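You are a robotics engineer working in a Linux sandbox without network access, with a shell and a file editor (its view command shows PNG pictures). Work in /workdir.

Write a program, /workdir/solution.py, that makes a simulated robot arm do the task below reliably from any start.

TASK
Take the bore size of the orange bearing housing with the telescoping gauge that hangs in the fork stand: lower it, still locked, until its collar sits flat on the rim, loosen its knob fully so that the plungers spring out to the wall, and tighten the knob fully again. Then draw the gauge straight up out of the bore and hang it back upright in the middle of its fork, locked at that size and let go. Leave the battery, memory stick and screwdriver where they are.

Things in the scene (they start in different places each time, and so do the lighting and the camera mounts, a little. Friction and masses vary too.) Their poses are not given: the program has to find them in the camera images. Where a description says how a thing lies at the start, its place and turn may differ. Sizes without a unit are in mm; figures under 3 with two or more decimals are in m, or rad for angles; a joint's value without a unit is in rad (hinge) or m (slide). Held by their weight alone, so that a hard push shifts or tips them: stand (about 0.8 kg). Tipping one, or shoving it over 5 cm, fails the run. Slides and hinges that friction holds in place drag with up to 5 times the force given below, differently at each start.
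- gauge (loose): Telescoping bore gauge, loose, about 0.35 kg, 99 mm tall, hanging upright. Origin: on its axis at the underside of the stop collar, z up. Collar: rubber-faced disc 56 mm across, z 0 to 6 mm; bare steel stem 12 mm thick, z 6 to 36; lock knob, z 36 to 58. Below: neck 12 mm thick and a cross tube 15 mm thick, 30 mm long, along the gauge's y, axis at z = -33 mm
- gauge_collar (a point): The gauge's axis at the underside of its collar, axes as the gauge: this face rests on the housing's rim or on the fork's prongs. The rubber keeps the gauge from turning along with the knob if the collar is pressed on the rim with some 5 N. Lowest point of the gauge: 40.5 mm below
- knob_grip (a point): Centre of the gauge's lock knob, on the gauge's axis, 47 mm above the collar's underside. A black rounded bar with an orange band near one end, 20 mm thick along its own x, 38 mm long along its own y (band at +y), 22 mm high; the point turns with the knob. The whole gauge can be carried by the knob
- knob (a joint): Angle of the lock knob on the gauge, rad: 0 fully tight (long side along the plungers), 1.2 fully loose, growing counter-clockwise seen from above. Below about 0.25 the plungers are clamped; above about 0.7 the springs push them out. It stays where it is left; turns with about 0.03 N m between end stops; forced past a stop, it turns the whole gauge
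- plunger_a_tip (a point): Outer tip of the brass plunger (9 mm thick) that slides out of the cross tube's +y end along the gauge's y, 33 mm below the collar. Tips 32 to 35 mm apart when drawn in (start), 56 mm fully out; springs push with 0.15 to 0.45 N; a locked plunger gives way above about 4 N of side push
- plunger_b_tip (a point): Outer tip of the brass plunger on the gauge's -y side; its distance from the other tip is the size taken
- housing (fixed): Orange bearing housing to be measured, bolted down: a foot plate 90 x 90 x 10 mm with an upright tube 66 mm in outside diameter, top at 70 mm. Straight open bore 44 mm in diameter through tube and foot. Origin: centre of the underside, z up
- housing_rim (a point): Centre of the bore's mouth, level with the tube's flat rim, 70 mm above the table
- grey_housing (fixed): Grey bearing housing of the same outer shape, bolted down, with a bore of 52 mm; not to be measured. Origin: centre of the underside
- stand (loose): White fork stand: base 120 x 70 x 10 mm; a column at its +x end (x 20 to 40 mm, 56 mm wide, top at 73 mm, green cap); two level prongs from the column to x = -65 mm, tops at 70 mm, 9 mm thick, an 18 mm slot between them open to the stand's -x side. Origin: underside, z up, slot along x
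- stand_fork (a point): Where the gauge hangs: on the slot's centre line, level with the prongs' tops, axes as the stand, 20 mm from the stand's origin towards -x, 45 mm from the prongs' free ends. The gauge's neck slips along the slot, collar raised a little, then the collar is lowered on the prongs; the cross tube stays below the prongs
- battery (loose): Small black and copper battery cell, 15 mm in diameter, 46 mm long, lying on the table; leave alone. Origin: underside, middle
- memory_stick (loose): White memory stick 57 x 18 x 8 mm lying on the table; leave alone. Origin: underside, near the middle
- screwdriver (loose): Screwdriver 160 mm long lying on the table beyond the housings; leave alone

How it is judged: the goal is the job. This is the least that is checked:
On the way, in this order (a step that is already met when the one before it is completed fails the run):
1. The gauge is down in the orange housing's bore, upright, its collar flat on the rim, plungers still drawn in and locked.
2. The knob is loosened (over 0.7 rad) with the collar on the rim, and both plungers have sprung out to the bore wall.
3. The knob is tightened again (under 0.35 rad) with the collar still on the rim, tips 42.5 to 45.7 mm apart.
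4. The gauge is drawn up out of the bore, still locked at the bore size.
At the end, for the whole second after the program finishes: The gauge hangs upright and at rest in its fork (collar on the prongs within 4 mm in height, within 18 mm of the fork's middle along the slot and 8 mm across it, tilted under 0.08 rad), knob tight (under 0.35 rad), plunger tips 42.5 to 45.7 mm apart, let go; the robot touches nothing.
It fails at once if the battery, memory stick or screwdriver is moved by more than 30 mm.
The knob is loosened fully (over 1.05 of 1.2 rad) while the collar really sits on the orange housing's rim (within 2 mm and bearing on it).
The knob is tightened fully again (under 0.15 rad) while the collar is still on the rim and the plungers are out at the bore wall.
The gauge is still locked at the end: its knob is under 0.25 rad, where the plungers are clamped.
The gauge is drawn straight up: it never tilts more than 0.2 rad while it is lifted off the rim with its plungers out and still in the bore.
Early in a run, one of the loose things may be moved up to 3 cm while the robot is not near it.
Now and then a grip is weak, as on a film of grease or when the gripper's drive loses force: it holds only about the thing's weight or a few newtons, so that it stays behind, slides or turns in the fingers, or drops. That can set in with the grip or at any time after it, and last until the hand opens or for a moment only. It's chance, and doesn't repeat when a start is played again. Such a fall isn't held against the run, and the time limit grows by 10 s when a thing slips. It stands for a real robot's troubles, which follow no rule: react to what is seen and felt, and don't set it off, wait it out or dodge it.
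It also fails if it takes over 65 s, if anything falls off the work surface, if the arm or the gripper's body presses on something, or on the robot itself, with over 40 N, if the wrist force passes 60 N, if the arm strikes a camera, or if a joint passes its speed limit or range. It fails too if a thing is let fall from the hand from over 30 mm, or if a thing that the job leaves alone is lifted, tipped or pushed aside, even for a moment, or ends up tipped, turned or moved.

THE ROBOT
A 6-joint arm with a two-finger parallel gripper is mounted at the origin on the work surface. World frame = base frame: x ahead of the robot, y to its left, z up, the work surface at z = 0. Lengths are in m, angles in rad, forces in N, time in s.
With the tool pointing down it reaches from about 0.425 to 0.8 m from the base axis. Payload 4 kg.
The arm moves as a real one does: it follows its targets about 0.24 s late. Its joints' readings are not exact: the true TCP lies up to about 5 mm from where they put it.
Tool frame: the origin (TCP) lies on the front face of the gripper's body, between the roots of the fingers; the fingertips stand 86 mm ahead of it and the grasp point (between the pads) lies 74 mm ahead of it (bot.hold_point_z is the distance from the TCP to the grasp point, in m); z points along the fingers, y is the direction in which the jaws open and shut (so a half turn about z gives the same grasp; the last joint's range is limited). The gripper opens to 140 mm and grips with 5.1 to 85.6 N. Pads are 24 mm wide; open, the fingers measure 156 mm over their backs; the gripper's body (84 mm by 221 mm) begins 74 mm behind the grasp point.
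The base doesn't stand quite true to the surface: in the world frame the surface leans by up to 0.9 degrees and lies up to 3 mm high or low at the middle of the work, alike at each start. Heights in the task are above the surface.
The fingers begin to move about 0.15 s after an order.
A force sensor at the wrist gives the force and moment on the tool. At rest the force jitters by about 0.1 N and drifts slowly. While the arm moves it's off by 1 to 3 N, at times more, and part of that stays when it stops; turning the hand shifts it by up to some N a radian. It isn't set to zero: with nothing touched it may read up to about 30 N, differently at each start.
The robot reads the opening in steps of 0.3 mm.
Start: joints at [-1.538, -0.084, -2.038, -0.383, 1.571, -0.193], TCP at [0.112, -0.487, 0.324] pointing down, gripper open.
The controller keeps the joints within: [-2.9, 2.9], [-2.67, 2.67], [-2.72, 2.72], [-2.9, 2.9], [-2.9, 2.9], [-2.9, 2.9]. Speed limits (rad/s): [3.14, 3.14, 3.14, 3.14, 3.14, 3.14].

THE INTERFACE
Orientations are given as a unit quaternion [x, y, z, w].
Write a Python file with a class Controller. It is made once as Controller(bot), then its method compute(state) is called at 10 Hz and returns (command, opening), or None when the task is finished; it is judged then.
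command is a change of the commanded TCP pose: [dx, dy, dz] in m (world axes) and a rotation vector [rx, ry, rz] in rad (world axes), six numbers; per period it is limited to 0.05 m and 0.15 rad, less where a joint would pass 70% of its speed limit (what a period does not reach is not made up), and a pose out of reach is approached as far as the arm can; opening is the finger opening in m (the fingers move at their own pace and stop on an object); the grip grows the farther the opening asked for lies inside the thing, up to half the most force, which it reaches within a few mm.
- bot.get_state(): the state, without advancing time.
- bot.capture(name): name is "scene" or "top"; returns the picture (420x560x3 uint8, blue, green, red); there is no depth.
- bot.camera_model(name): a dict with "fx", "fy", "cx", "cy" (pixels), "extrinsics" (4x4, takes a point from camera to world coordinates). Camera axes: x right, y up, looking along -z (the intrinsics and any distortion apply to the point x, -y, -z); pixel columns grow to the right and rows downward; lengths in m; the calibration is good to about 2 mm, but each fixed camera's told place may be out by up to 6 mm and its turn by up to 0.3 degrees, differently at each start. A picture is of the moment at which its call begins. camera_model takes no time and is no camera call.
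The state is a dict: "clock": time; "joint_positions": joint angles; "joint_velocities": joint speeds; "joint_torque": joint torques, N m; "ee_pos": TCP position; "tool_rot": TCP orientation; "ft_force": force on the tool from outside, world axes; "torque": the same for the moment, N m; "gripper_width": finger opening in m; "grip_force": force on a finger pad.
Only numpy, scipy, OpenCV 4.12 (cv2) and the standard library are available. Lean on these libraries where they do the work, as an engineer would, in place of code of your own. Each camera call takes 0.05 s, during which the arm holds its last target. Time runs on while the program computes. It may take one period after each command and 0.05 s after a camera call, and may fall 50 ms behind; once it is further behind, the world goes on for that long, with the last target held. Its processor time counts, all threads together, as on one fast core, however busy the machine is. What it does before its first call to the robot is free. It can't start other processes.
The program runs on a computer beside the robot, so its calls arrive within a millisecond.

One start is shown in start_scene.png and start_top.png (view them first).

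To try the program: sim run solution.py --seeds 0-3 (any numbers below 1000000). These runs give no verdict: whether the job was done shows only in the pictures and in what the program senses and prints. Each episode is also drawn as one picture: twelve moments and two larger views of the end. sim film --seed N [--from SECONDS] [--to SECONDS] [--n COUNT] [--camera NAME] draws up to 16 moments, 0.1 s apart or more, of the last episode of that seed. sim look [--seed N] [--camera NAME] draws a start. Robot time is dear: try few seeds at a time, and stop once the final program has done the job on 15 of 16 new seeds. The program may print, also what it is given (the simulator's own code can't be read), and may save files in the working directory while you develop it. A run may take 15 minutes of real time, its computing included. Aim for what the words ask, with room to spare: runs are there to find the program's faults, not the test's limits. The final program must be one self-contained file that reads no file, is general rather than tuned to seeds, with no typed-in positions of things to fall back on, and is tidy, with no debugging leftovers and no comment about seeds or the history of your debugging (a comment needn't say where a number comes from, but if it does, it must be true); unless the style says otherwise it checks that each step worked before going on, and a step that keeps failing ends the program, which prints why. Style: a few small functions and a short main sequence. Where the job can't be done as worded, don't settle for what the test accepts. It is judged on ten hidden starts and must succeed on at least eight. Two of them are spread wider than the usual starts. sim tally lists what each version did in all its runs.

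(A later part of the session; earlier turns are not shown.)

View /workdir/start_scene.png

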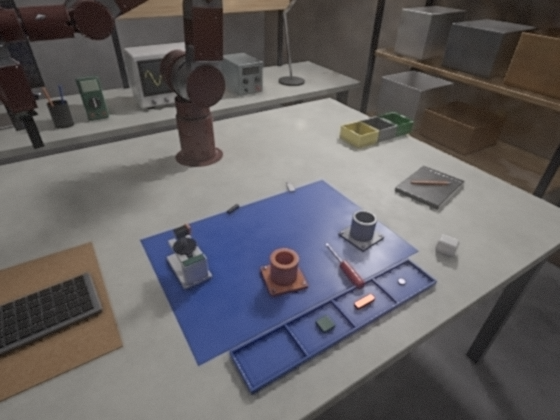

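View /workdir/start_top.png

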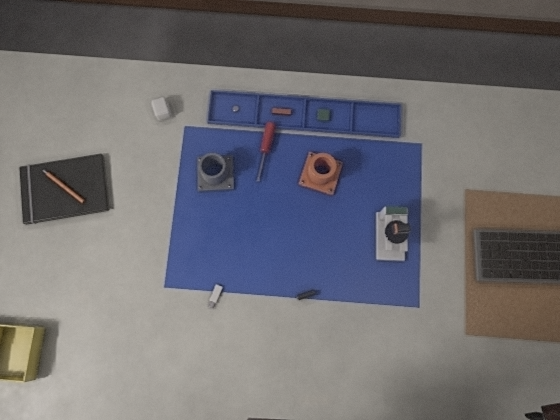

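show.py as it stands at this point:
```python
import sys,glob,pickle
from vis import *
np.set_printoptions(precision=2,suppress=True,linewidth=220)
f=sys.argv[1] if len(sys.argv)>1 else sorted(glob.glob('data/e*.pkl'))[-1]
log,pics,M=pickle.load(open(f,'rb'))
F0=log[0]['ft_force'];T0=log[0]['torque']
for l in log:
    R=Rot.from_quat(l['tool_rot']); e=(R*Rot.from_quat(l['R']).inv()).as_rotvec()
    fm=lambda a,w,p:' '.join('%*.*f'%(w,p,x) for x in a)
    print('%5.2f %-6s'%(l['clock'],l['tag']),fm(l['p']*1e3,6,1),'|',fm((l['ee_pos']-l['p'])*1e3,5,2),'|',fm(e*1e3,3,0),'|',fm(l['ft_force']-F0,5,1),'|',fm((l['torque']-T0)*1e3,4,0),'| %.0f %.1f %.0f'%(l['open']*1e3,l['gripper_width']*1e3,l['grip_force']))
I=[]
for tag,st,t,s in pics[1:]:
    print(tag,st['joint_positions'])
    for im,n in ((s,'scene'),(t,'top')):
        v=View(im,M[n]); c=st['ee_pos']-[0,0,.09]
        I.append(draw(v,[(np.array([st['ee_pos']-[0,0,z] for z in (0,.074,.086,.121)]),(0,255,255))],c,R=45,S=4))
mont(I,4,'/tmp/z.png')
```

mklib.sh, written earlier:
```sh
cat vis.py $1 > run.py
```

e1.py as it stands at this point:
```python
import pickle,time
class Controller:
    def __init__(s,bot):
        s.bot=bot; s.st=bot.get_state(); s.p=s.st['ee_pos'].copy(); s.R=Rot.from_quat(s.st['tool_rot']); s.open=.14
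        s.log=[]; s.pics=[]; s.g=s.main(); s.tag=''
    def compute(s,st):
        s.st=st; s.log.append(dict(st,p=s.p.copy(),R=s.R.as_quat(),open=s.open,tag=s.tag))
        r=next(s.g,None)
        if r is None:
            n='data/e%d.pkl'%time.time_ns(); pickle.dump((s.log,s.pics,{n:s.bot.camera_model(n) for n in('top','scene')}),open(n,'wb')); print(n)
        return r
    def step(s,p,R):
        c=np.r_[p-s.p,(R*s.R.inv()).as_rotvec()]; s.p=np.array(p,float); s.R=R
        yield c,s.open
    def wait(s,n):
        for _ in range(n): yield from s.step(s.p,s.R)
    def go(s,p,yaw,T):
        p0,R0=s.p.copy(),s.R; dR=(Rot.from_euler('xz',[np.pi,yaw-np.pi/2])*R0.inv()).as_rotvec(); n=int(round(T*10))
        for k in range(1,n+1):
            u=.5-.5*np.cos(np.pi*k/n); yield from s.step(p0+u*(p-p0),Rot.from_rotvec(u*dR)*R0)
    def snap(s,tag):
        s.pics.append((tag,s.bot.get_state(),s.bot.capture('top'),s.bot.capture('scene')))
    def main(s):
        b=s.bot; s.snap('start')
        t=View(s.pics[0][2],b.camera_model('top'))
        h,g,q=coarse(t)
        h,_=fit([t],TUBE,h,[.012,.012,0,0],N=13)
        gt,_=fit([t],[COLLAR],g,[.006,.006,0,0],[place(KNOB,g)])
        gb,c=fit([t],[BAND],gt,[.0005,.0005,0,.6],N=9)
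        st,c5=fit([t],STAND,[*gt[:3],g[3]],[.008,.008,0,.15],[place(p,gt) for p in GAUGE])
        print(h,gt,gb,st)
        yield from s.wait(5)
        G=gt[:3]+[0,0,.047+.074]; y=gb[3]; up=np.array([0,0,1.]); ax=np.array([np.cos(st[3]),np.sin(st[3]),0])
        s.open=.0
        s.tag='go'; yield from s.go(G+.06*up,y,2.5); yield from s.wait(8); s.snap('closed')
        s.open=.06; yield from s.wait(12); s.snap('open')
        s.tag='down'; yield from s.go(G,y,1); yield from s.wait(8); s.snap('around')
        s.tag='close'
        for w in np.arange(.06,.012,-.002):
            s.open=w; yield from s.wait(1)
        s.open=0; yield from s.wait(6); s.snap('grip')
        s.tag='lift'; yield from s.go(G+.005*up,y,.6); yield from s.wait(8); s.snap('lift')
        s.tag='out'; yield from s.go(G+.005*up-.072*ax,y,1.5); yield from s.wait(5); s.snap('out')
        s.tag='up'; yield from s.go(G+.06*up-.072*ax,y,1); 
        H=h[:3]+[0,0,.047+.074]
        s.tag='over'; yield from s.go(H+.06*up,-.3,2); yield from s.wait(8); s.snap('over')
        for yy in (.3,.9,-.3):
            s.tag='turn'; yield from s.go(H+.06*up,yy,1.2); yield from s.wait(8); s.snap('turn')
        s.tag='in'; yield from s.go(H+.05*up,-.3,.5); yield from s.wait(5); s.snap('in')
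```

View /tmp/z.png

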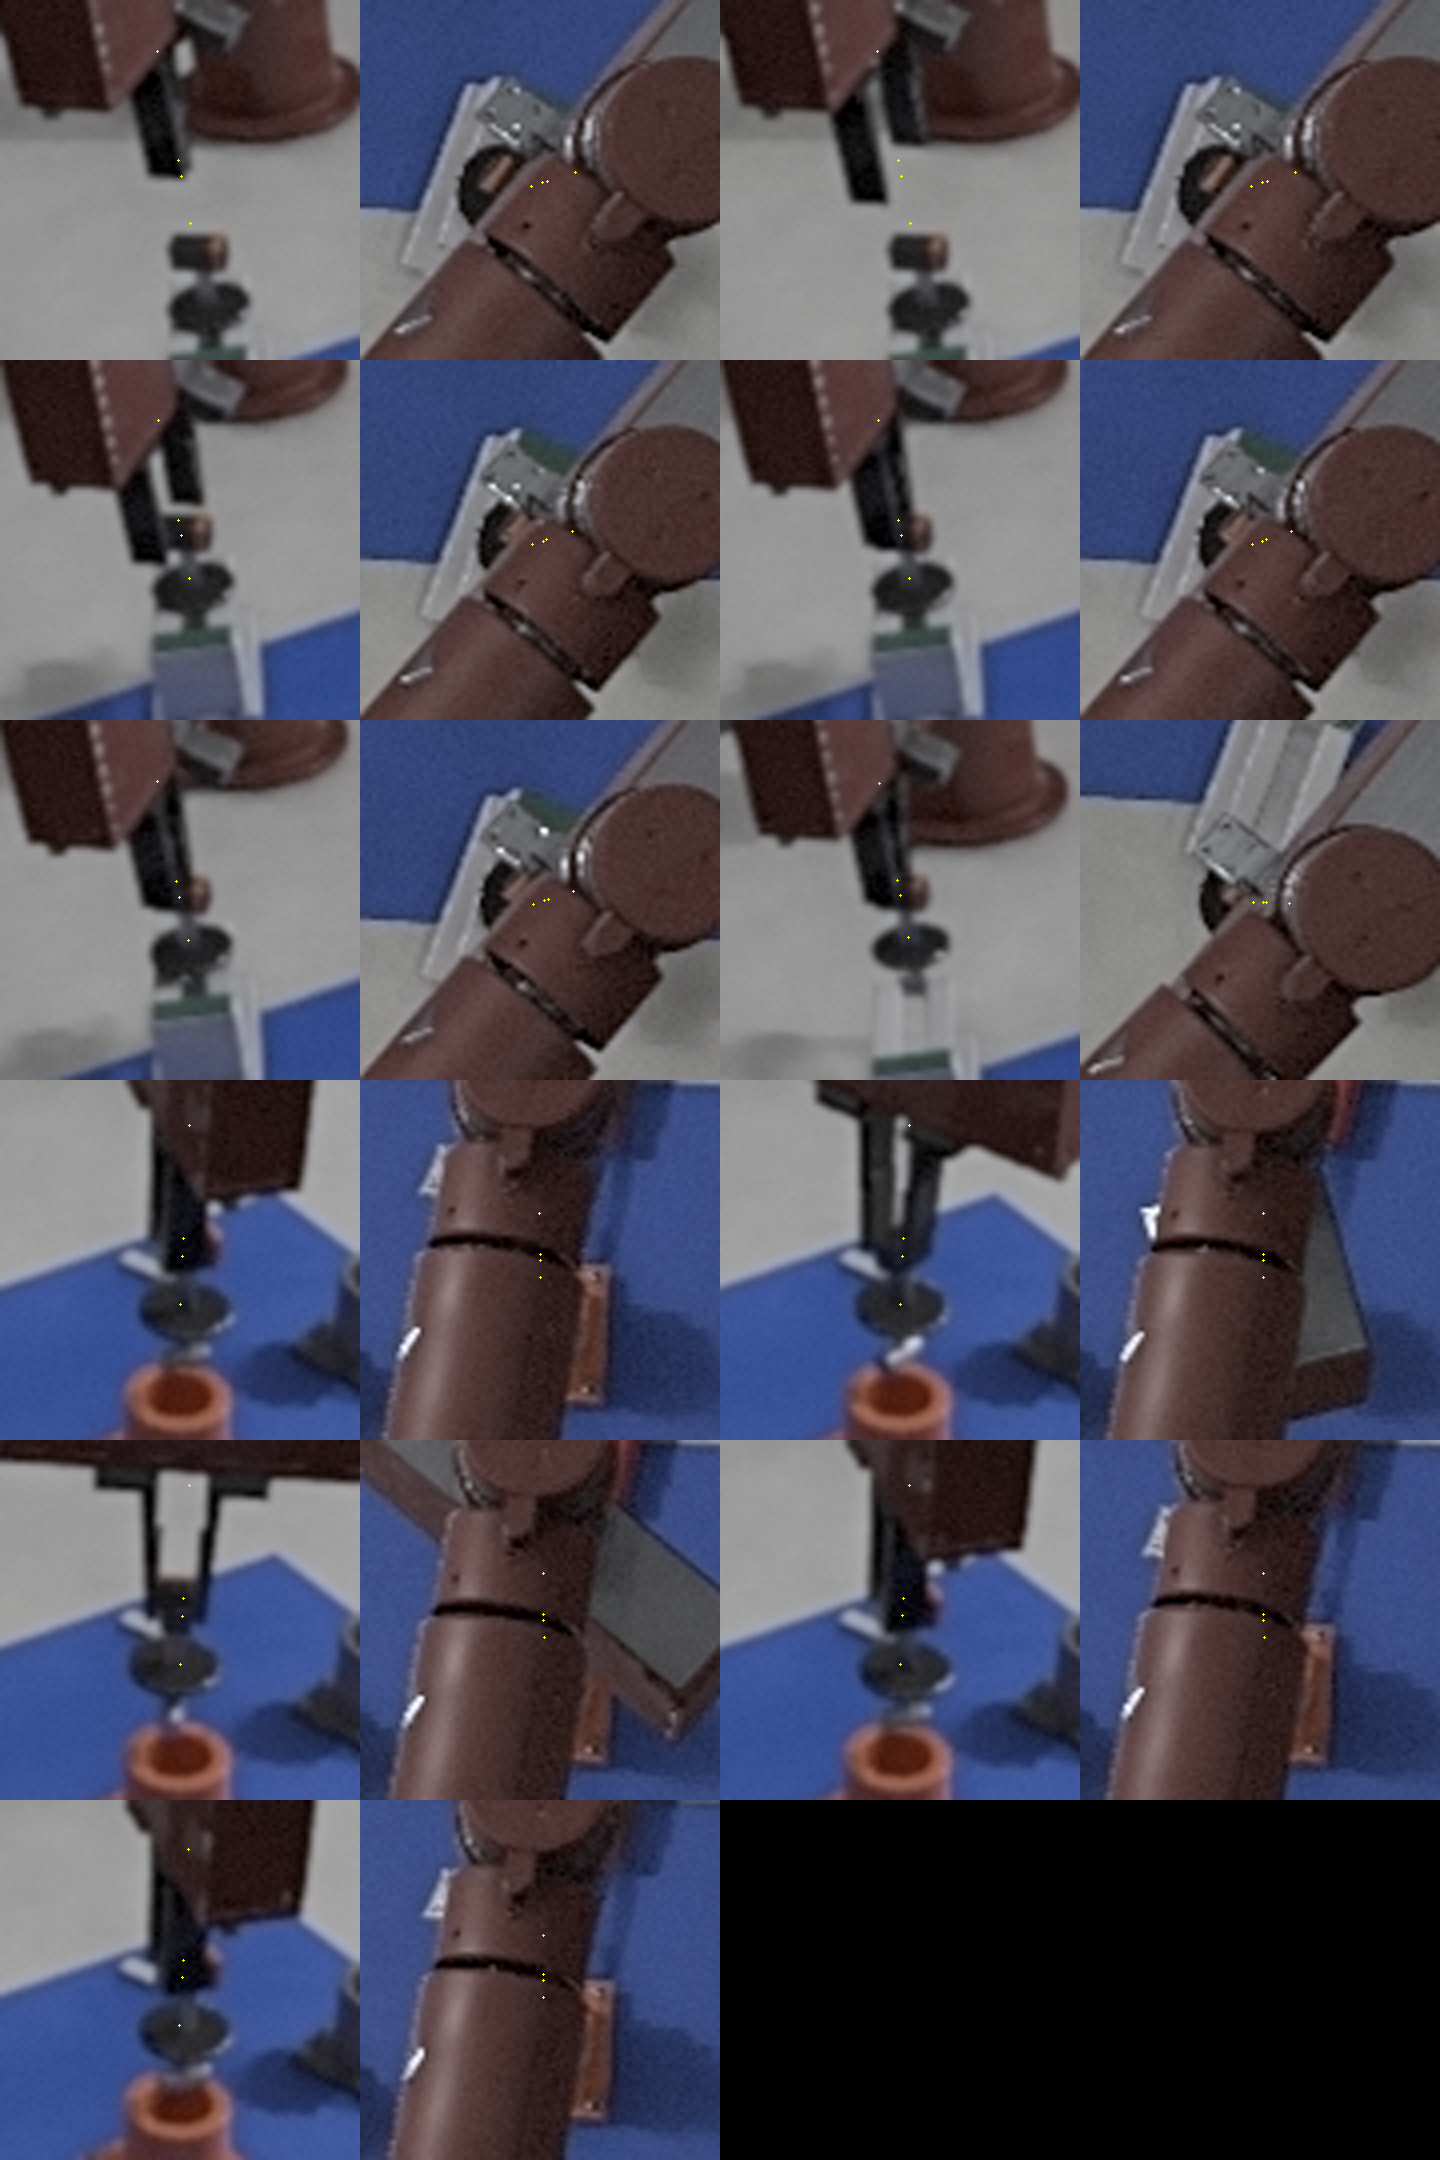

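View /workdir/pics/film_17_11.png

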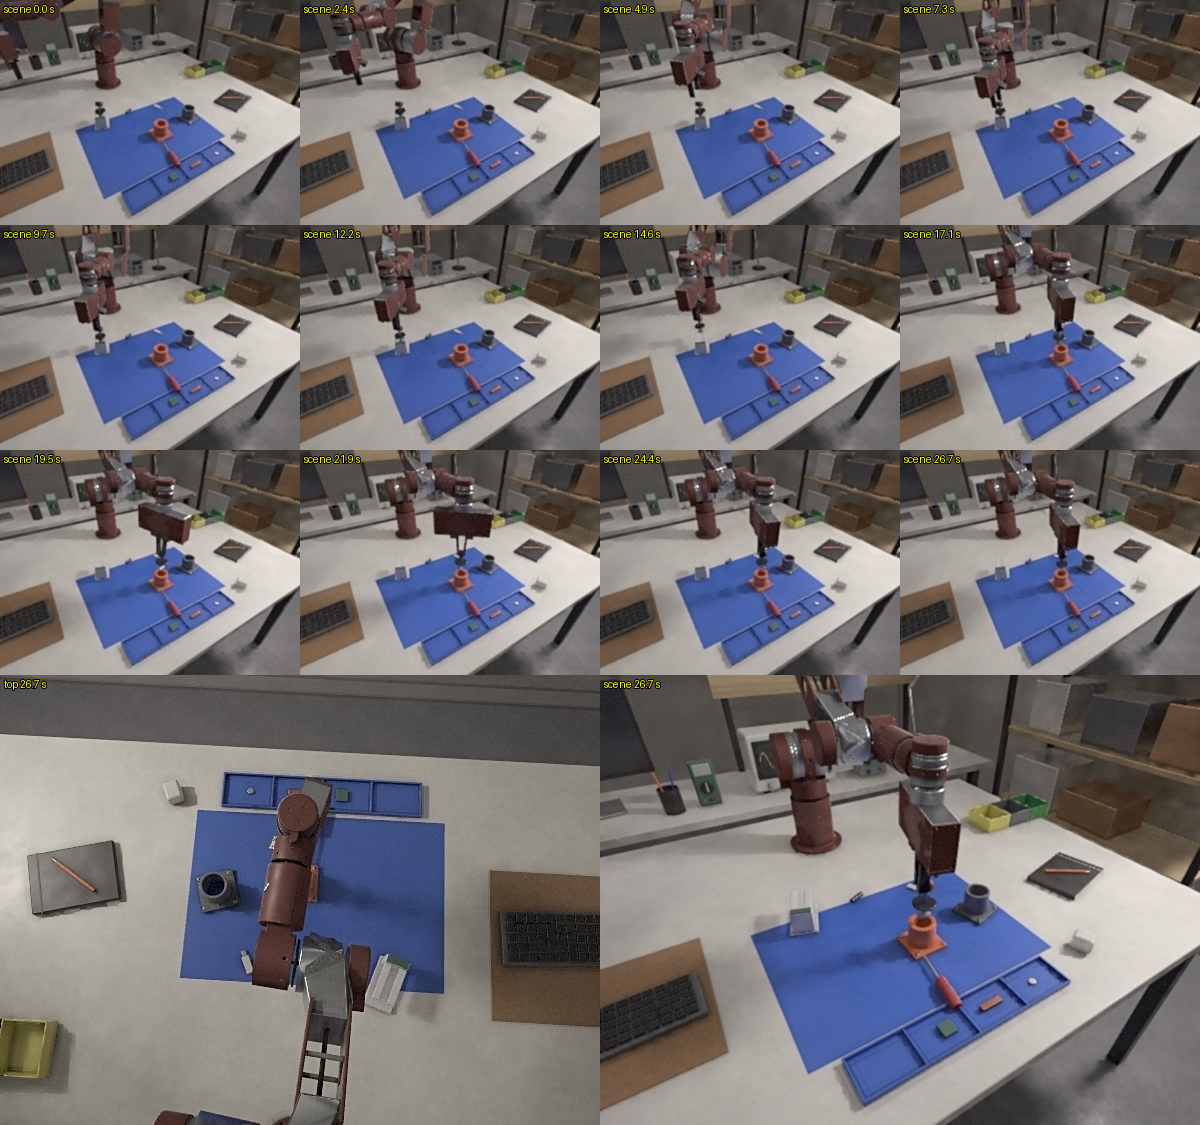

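```bash
cd /workdir; python3 - <<'E'
s=open('e1.py').read()
s=s[:s.index('    def main')]+'''    def main(s):
        s.snap('start'); s.open=0
        up=np.array([0,0,1.])
        for i,(x,y) in enumerate([(.40,-.37),(.66,-.33),(.66,-.02),(.68,.32),(.42,.30),(.50,-.02)]):
            P=np.array([x,y,.086]); s.tag='go'
            yaw=0
            yield from s.go(P+.15*up,yaw,2 if i==0 else 1.3)
            if i==0:
                yield from s.wait(12); s.p=s.st['ee_pos'].copy(); s.R=Rot.from_quat(s.st['tool_rot'])
            yield from s.go(P+.009*up,yaw,1); yield from s.wait(5)
            F0=s.st['ft_force'][2]; s.tag='touch'
            while s.st['ft_force'][2]-F0<2: yield from s.step(s.p-.0005*up,s.R)
            s.tag='hold'
            yield from s.step(s.p+.001*up,s.R)
            yield from s.wait(7)
            print('touch',s.st['ee_pos']*1e3-[0,0,86],s.st['ft_force'][2]-F0); s.snap('touch')
            s.tag='up'
            yield from s.go(P+.15*up,yaw,.8)
        s.open=.05
        for yaw in (-.6,0,1.0):
            yield from s.go(P+.15*up,yaw,1); yield from s.wait(6); s.snap('f')
'''
open('e2.py','w').write(s)
E
sh mklib.sh e2.py; sim run run.py --seeds 0,2; python3 show.py | grep -E 'touch|hold' | head -90
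```

View /tmp/z.png

```text
seed 0: ran (54.0 s)
  peaks (forces smoothed over 0.04 s; joint_speed as a share of its limit): {'wrist_N': 29.77, 'joint_speed': 0.45}
  printed:
    touch [ 400.06998472 -369.87742189   -5.95648683] 22.65729416863202
    touch [ 660.41546995 -330.15775626   -5.23584356] 9.240679811463282
    touch [660.27049487 -19.95017684  -4.5883718 ] 10.056098591259252
    touch [680.40959255 320.22952118  -4.45090214] 5.470220717884971
    touch [419.86839533 300.08714075  -4.97647154] 23.193715064656942
    touch [499.965316   -19.94179924  -4.7889447 ] 16.354116145443314
    data/e1799216510952747717.pkl
seed 2: ran (54.0 s)
  peaks (forces smoothed over 0.04 s; joint_speed as a share of its limit): {'wrist_N': 30.08, 'joint_speed': 0.45}
  printed:
    touch [ 400.0686634  -369.87650849   -5.95856139] 22.492049794433903
    touch [ 660.39707779 -330.14267839   -5.23774958] 10.145837095554265
    touch [660.26733263 -19.95189354  -4.58900503] 10.549347053580306
    touch [680.41018917 320.2267489   -4.44936084] 5.286709092332507
    touch [419.87971666 300.0702284   -4.9771678 ] 23.694017003650217
    touch [499.96503229 -19.93972631  -4.78965841] 16.104588724780974
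    data/e1799216511705407342.pkl
seed 0 drawn, picture: /workdir/pics/film_19_0.png
seed 2 drawn, picture: /workdir/pics/film_19_2.png
2 run
 4.90 touch   400.0 -370.0   94.5 |  0.31 -0.36  1.25 |  -1  -1   0 |   0.0  -0.2   0.1 |   -2   18   -2 | 0 0.3 0
 5.00 touch   400.0 -370.0   94.0 |  0.30 -0.33  1.44 |  -1  -1   0 |   0.0  -0.2  -0.1 |  -10   16    8 | 0 0.3 0
 5.10 touch   400.0 -370.0   93.5 |  0.22 -0.22  1.40 |  -1  -1   0 |   0.3  -0.3  -0.1 |  -21    7    6 | 0 0.3 0
 5.20 touch   400.0 -370.0   93.0 |  0.12 -0.08  1.26 |  -0  -0   0 |   0.1  -0.1  -0.1 |   -8   19    8 | 0 0.3 0
 5.30 touch   400.0 -370.0   92.5 |  0.07 -0.02  1.20 |  -0  -0   0 |  -0.1  -0.1   0.0 |  -10   22    3 | 0 0.3 0
 5.40 touch   400.0 -370.0   92.0 |  0.01  0.06  1.12 |   0   0   0 |  -0.2  -0.0   0.2 |   -7   13    3 | 0 0.3 0
 5.50 touch   400.0 -370.0   91.5 | -0.04  0.13  1.05 |   0   0   0 |  -0.4  -0.2   0.2 |   -9    8    7 | 0 0.3 0
 5.60 touch   400.0 -370.0   91.0 | -0.09  0.21  0.98 |   0   0   0 |  -0.2   0.0   0.2 |  -14   16    7 | 0 0.3 0
 5.70 touch   400.0 -370.0   90.5 | -0.15  0.28  0.92 |   1   0   0 |  -0.0  -0.2   0.3 |   -6    9    3 | 0 0.3 0
 5.80 touch   400.0 -370.0   90.0 | -0.17  0.31  0.87 |   1   0   0 |  -0.1  -0.2   0.2 |   -9   23    6 | 0 0.3 0
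 5.90 touch   400.0 -370.0   89.5 | -0.08  0.18  1.01 |   0   0   0 |  -0.1  -0.3   0.3 |  -14   18   -3 | 0 0.3 0
 6.00 touch   400.0 -370.0   89.0 | -0.02  0.11  1.08 |   0   0   0 |  -0.1  -0.2   0.2 |   -6   14    7 | 0 0.3 0
 6.10 touch   400.0 -370.0   88.5 | -0.00  0.08  1.10 |   0   0   0 |  -0.1  -0.1   0.2 |  -12    8   -1 | 0 0.3 0
 6.20 touch   400.0 -370.0   88.0 |  0.02  0.06  1.12 |   0   0   0 |   0.1  -0.0   0.1 |  -11   11    3 | 0 0.3 0
 6.30 touch   400.0 -370.0   87.5 |  0.03  0.05  1.14 |   0   0   0 |   0.2  -0.3   0.1 |   -5    9    5 | 0 0.3 0
 6.40 touch   400.0 -370.0   87.0 |  0.03  0.04  1.14 |   0  -0   0 |  -0.1  -0.3   0.1 |  -10    9   12 | 0 0.3 0
 6.50 touch   400.0 -370.0   86.5 |  0.04  0.03  1.15 |   0  -0   0 |  -0.1  -0.4   0.0 |  -12   11    2 | 0 0.3 0
 6.60 touch   400.0 -370.0   86.0 |  0.04  0.03  1.15 |   0  -0   0 |  -0.2  -0.5  -0.0 |   -1   15    8 | 0 0.3 0
 6.70 touch   400.0 -370.0   85.5 |  0.04  0.03  1.15 |   0  -0   0 |   0.0  -0.2  -0.1 |   -5   12    6 | 0 0.3 0
 6.80 touch   400.0 -370.0   85.0 |  0.04  0.03  1.15 |   0  -0   0 |   0.2  -0.2  -0.0 |   -5   14   -2 | 0 0.3 0
 6.90 touch   400.0 -370.0   84.5 |  0.04  0.03  1.15 |   0  -0   0 |  -0.0  -0.2   0.1 |  -12   23    2 | 0 0.3 0
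 7.00 touch   400.0 -370.0   84.0 |  0.04  0.03  1.15 |   0  -0   0 |   0.1  -0.2   0.1 |  -11   12   -4 | 0 0.3 0
 7.10 touch   400.0 -370.0   83.5 |  0.04  0.03  1.15 |   0  -0   0 |  -0.1  -0.2   0.2 |   -8    9    8 | 0 0.3 0
 7.20 touch   400.0 -370.0   83.0 |  0.04  0.03  1.15 |   0  -0   0 |  -0.1  -0.3   0.2 |  -12   13    6 | 0 0.3 0
 7.30 touch   400.0 -370.0   82.5 |  0.04  0.03  1.15 |   0  -0   0 |  -0.1  -0.2   0.3 |   -8    5    4 | 0 0.3 0
 7.40 touch   400.0 -370.0   82.0 |  0.04  0.03  1.15 |   0  -0   0 |  -0.2  -0.1   0.1 |  -13   22    4 | 0 0.3 0
 7.50 touch   400.0 -370.0   81.5 |  0.05  0.04  1.15 |   0  -0   0 |  -0.2  -0.1   0.1 |  -15   17   -7 | 0 0.3 0
 7.60 touch   400.0 -370.0   81.0 |  0.05  0.03  1.15 |   0  -0   0 |  -0.2  -0.1   0.2 |  -14   16    1 | 0 0.3 0
 7.70 touch   400.0 -370.0   80.5 |  0.05  0.04  1.15 |   0  -0   0 |  -0.2  -0.1  -0.1 |  -11   12   -1 | 0 0.3 0
 7.80 touch   400.0 -370.0   80.0 |  0.05  0.04  1.15 |   0  -0   0 |  -0.3  -0.1   0.1 |  -12    8    7 | 0 0.3 0
 7.90 touch   400.0 -370.0   79.5 |  0.05  0.03  1.15 |   0  -0   0 |  -0.4  -0.3  -0.0 |   -6   19    4 | 0 0.3 0
 8.00 touch   400.0 -370.0   79.0 |  0.05  0.03  1.15 |   0  -0   0 |  -0.2  -0.2   0.5 |   10   22    1 | 0 0.3 0
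 8.10 touch   400.0 -370.0   78.5 |  0.07  0.07  1.58 |  -1  -0   0 |  -6.7   7.3  13.1 | 1840 1597   35 | 0 0.3 7
 8.20 hold    400.0 -370.0   79.5 |  0.07  0.12  0.55 |  -2  -0   1 | -11.4  12.5  21.4 | 3053 2648   44 | 0 0.3 11
 8.30 hold    400.0 -370.0   79.5 |  0.07  0.13  0.54 |  -2  -0   1 | -12.3  13.6  22.7 | 3305 2843   45 | 0 0.3 11
 8.40 hold    400.0 -370.0   79.5 |  0.07  0.12  0.54 |  -2  -0   1 | -12.3  13.6  22.7 | 3317 2849   38 | 0 0.3 11
 8.50 hold    400.0 -370.0   79.5 |  0.07  0.12  0.54 |  -2  -0   1 | -12.3  13.6  22.6 | 3321 2854   46 | 0 0.3 11
 8.60 hold    400.0 -370.0   79.5 |  0.07  0.12  0.54 |  -2  -0   1 | -12.3  13.6  22.7 | 3324 2855   49 | 0 0.3 11
 8.70 hold    400.0 -370.0   79.5 |  0.07  0.12  0.54 |  -2  -0   1 | -12.3  13.6  22.7 | 3323 2849   39 | 0 0.3 11
 8.80 hold    400.0 -370.0   79.5 |  0.07  0.13  0.54 |  -2  -0   1 | -12.4  13.6  22.7 | 3323 2855   53 | 0 0.3 11
 8.90 hold    400.0 -370.0   79.5 |  0.07  0.12  0.54 |  -2  -0   1 | -12.3  13.6  22.6 | 3316 2853   39 | 0 0.3 11
12.70 touch   660.0 -330.0   94.5 |  0.19 -0.08  1.16 |  -0  -1  -0 |  -0.0  -0.5   0.2 |   -5   20    8 | 0 0.3 0
12.80 touch   660.0 -330.0   94.0 |  0.16 -0.06  1.32 |  -0  -1  -0 |   0.0  -0.1   0.2 |  -14   17    2 | 0 0.3 0
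12.90 touch   660.0 -330.0   93.5 |  0.07 -0.01  1.24 |  -0  -0  -0 |  -0.2  -0.2   0.1 |   -8   16   -1 | 0 0.3 0
13.00 touch   660.0 -330.0   93.0 |  0.00  0.04  1.13 |   0  -0  -0 |  -0.1  -0.4   0.0 |  -11   13   -0 | 0 0.3 0
13.10 touch   660.0 -330.0   92.5 |  0.02  0.02  1.16 |   0  -0  -0 |   0.1  -0.2   0.1 |  -10   23    6 | 0 0.3 0
13.20 touch   660.0 -330.0   92.0 |  0.03  0.01  1.17 |   0  -0  -0 |  -0.1  -0.3   0.0 |   -8   15   -1 | 0 0.3 0
13.30 touch   660.0 -330.0   91.5 |  0.02  0.02  1.15 |   0  -0  -0 |  -0.2  -0.1   0.2 |  -12   16   10 | 0 0.3 0
13.40 touch   660.0 -330.0   91.0 |  0.02  0.02  1.15 |   0  -0  -0 |  -0.1  -0.4   0.2 |  -13   20    2 | 0 0.3 0
13.50 touch   660.0 -330.0   90.5 |  0.02  0.02  1.15 |   0  -0  -0 |  -0.1  -0.3   0.1 |   -8   17    3 | 0 0.3 0
13.60 touch   660.0 -330.0   90.0 |  0.02  0.02  1.15 |   0  -0  -0 |  -0.3  -0.4   0.1 |  -11   15   -4 | 0 0.3 0
13.70 touch   660.0 -330.0   89.5 |  0.02  0.02  1.15 |   0  -0  -0 |  -0.0  -0.3  -0.0 |  -11   17    0 | 0 0.3 0
13.80 touch   660.0 -330.0   89.0 |  0.02  0.02  1.15 |   0  -0  -0 |   0.0  -0.3  -0.0 |  -23   14    6 | 0 0.3 0
13.90 touch   660.0 -330.0   88.5 |  0.02  0.02  1.15 |   0  -0  -0 |   0.2  -0.2   0.1 |  -11   14   -2 | 0 0.3 0
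14.00 touch   660.0 -330.0   88.0 |  0.01  0.01  1.15 |  -0   0  -0 |  -0.0  -0.3  -0.1 |  -11   14   10 | 0 0.3 0
14.10 touch   660.0 -330.0   87.5 |  0.01  0.01  1.15 |  -0   0  -0 |   0.2  -0.3  -0.0 |   -5   19    5 | 0 0.3 0
14.20 touch   660.0 -330.0   87.0 |  0.01  0.01  1.15 |  -0   0  -0 |   0.1  -0.3  -0.0 |  -18   19    3 | 0 0.3 0
14.30 touch   660.0 -330.0   86.5 |  0.01  0.01  1.15 |  -0   0  -0 |   0.2  -0.0  -0.0 |   -9   22    5 | 0 0.3 0
14.40 touch   660.0 -330.0   86.0 |  0.01  0.01  1.15 |  -0   0  -0 |   0.1  -0.3  -0.1 |  -15   19   -6 | 0 0.3 0
14.50 touch   660.0 -330.0   85.5 |  0.01  0.01  1.15 |  -0   0  -0 |   0.1  -0.3  -0.0 |  -14    8    7 | 0 0.3 0
14.60 touch   660.0 -330.0   85.0 |  0.01  0.01  1.15 |  -0   0  -0 |   0.0  -0.0   0.1 |  -12   22   -2 | 0 0.3 0
14.70 touch   660.0 -330.0   84.5 |  0.01  0.01  1.15 |  -0   0  -0 |   0.2  -0.1   0.1 |  -19    7    1 | 0 0.3 0
14.80 touch   660.0 -330.0   84.0 |  0.01  0.01  1.15 |  -0   0  -0 |  -0.1  -0.1  -0.1 |   -3   11    9 | 0 0.3 0
14.90 touch   660.0 -330.0   83.5 |  0.01  0.01  1.15 |  -0   0  -0 |   0.0  -0.1   0.1 |   -8    8    6 | 0 0.3 0
15.00 touch   660.0 -330.0   83.0 |  0.01  0.01  1.15 |  -0   0  -0 |  -0.1  -0.0   0.0 |  -10   10    6 | 0 0.3 0
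15.10 touch   660.0 -330.0   82.5 |  0.01  0.01  1.15 |  -0   0  -0 |  -0.4   0.2   0.1 |  -10   15    3 | 0 0.3 0
15.20 touch   660.0 -330.0   82.0 |  0.01  0.01  1.15 |  -0   0  -0 |  -0.1   0.1   0.0 |  -13   14    1 | 0 0.3 0
15.30 touch   660.0 -330.0   81.5 |  0.01  0.01  1.15 |  -0   0  -0 |  -0.2   0.0   0.1 |  -23    9    3 | 0 0.3 0
15.40 touch   660.0 -330.0   81.0 |  0.01  0.01  1.15 |  -0   0   0 |  -0.1  -0.0   0.3 |  -12   17   -4 | 0 0.3 0
15.50 touch   660.0 -330.0   80.5 |  0.01  0.01  1.15 |  -0   0   0 |  -0.1   0.1   0.3 |  -14   21    5 | 0 0.3 0
15.60 touch   660.0 -330.0   80.0 |  0.01  0.01  1.15 |  -0   0   0 |  -0.3  -0.1   0.3 |  -13   25    2 | 0 0.3 0
15.70 touch   660.0 -330.0   79.5 |  0.04  0.00  1.33 |  -0  -0   0 |  -1.1   0.6   0.9 |  109  216    1 | 0 0.3 0
15.80 touch   660.0 -330.0   79.0 |  0.30 -0.11  1.78 |  -1  -1   0 |  -3.8   2.4   6.9 |  590  917   26 | 0 0.3 4
15.90 hold    660.0 -330.0   80.0 |  0.39 -0.14  0.75 |  -1  -1   0 |  -8.7   5.2  13.0 | 1269 2019   23 | 0 0.3 7
16.00 hold    660.0 -330.0   80.0 |  0.39 -0.14  0.76 |  -1  -1   0 |  -7.2   4.1   9.2 | 1003 1638   33 | 0 0.3 4
16.10 hold    660.0 -330.0   80.0 |  0.40 -0.14  0.76 |  -1  -1   0 |  -7.6   4.4  10.0 | 1056 1742   39 | 0 0.3 5
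16.20 hold    660.0 -330.0   80.0 |  0.40 -0.14  0.76 |  -1  -1   0 |  -7.7   4.4  10.1 | 1073 1765   25 | 0 0.3 5
16.30 hold    660.0 -330.0   80.0 |  0.40 -0.14  0.76 |  -1  -1   0 |  -7.6   4.4  10.0 | 1072 1737   32 | 0 0.3 5
16.40 hold    660.0 -330.0   80.0 |  0.40 -0.14  0.76 |  -1  -1   0 |  -7.6   4.4  10.0 | 1073 1753   30 | 0 0.3 5
16.50 hold    660.0 -330.0   80.0 |  0.40 -0.14  0.76 |  -1  -1   0 |  -7.5   4.3  10.0 | 1063 1746   28 | 0 0.3 5
16.60 hold    660.0 -330.0   80.0 |  0.40 -0.14  0.76 |  -1  -1   0 |  -7.6   4.3  10.0 | 1057 1753   30 | 0 0.3 5
20.40 touch   660.0  -20.0   94.5 |  0.21 -0.02  1.12 |  -0  -1  -0 |  -0.1  -0.2  -0.1 |  -21   16    2 | 0 0.3 0
20.50 touch   660.0  -20.0   94.0 |  0.17  0.00  1.28 |  -0  -1   0 |  -0.1  -0.1  -0.1 |  -15   13   -1 | 0 0.3 0
20.60 touch   660.0  -20.0   93.5 |  0.06  0.02  1.22 |   0  -0   0 |  -0.1  -0.1  -0.1 |  -15   19   -2 | 0 0.3 0
20.70 touch   660.0  -20.0   93.0 |  0.02  0.03  1.16 |   0  -0   0 |   0.0  -0.0  -0.2 |  -17   22   -5 | 0 0.3 0
20.80 touch   660.0  -20.0   92.5 |  0.04  0.02  1.19 |   0  -0   0 |  -0.1  -0.2   0.0 |  -13   10    6 | 0 0.3 0
20.90 touch   660.0  -20.0   92.0 |  0.02  0.03  1.16 |   0  -0   0 |  -0.3  -0.5   0.0 |  -11   18   -1 | 0 0.3 0
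21.00 touch   660.0  -20.0   91.5 |  0.01  0.03  1.15 |   0  -0   0 |  -0.1  -0.1   0.1 |  -22    8   10 | 0 0.3 0
21.10 touch   660.0  -20.0   91.0 |  0.02  0.03  1.15 |   0  -0   0 |   0.0   0.1  -0.0 |  -18   15    2 | 0 0.3 0
21.20 touch   660.0  -20.0   90.5 |  0.01  0.03  1.15 |   0  -0   0 |  -0.3  -0.1   0.0 |   -9   25    7 | 0 0.3 0
Traceback (most recent call last):
  File "/workdir/show.py", line 10, in <module>
    print('%5.2f %-6s'%(l['clock'],l['tag']),fm(l['p']*1e3,6,1),'|',fm((l['ee_pos']-l['p'])*1e3,5,2),'|',fm(e*1e3,3,0),'|',fm(l['ft_force']-F0,5,1),'|',fm((l['torque']-T0)*1e3,4,0),'| %.0f %.1f %.0f'%(l['open']*1e3,l['gripper_width']*1e3,l['grip_force']))
    ~~~~~^^^^^^^^^^^^^^^^^^^^^^^^^^^^^^^^^^^^^^^^^^^^^^^^^^^^^^^^^^^^^^^^^^^^^^^^^^^^^^^^^^^^^^^^^^^^^^^^^^^^^^^^^^^^^^^^^^^^^^^^^^^^^^^^^^^^^^^^^^^^^^^^^^^^^^^^^^^^^^^^^^^^^^^^^^^^^^^^^^^^^^^^^^^^^^^^^^^^^^^^^^^^^^^^^^^^^^^^^^^^^^^^^^^^^^^^^^^^^^^^^^^^^^
BrokenPipeError: [Errno 32] Broken pipe
```

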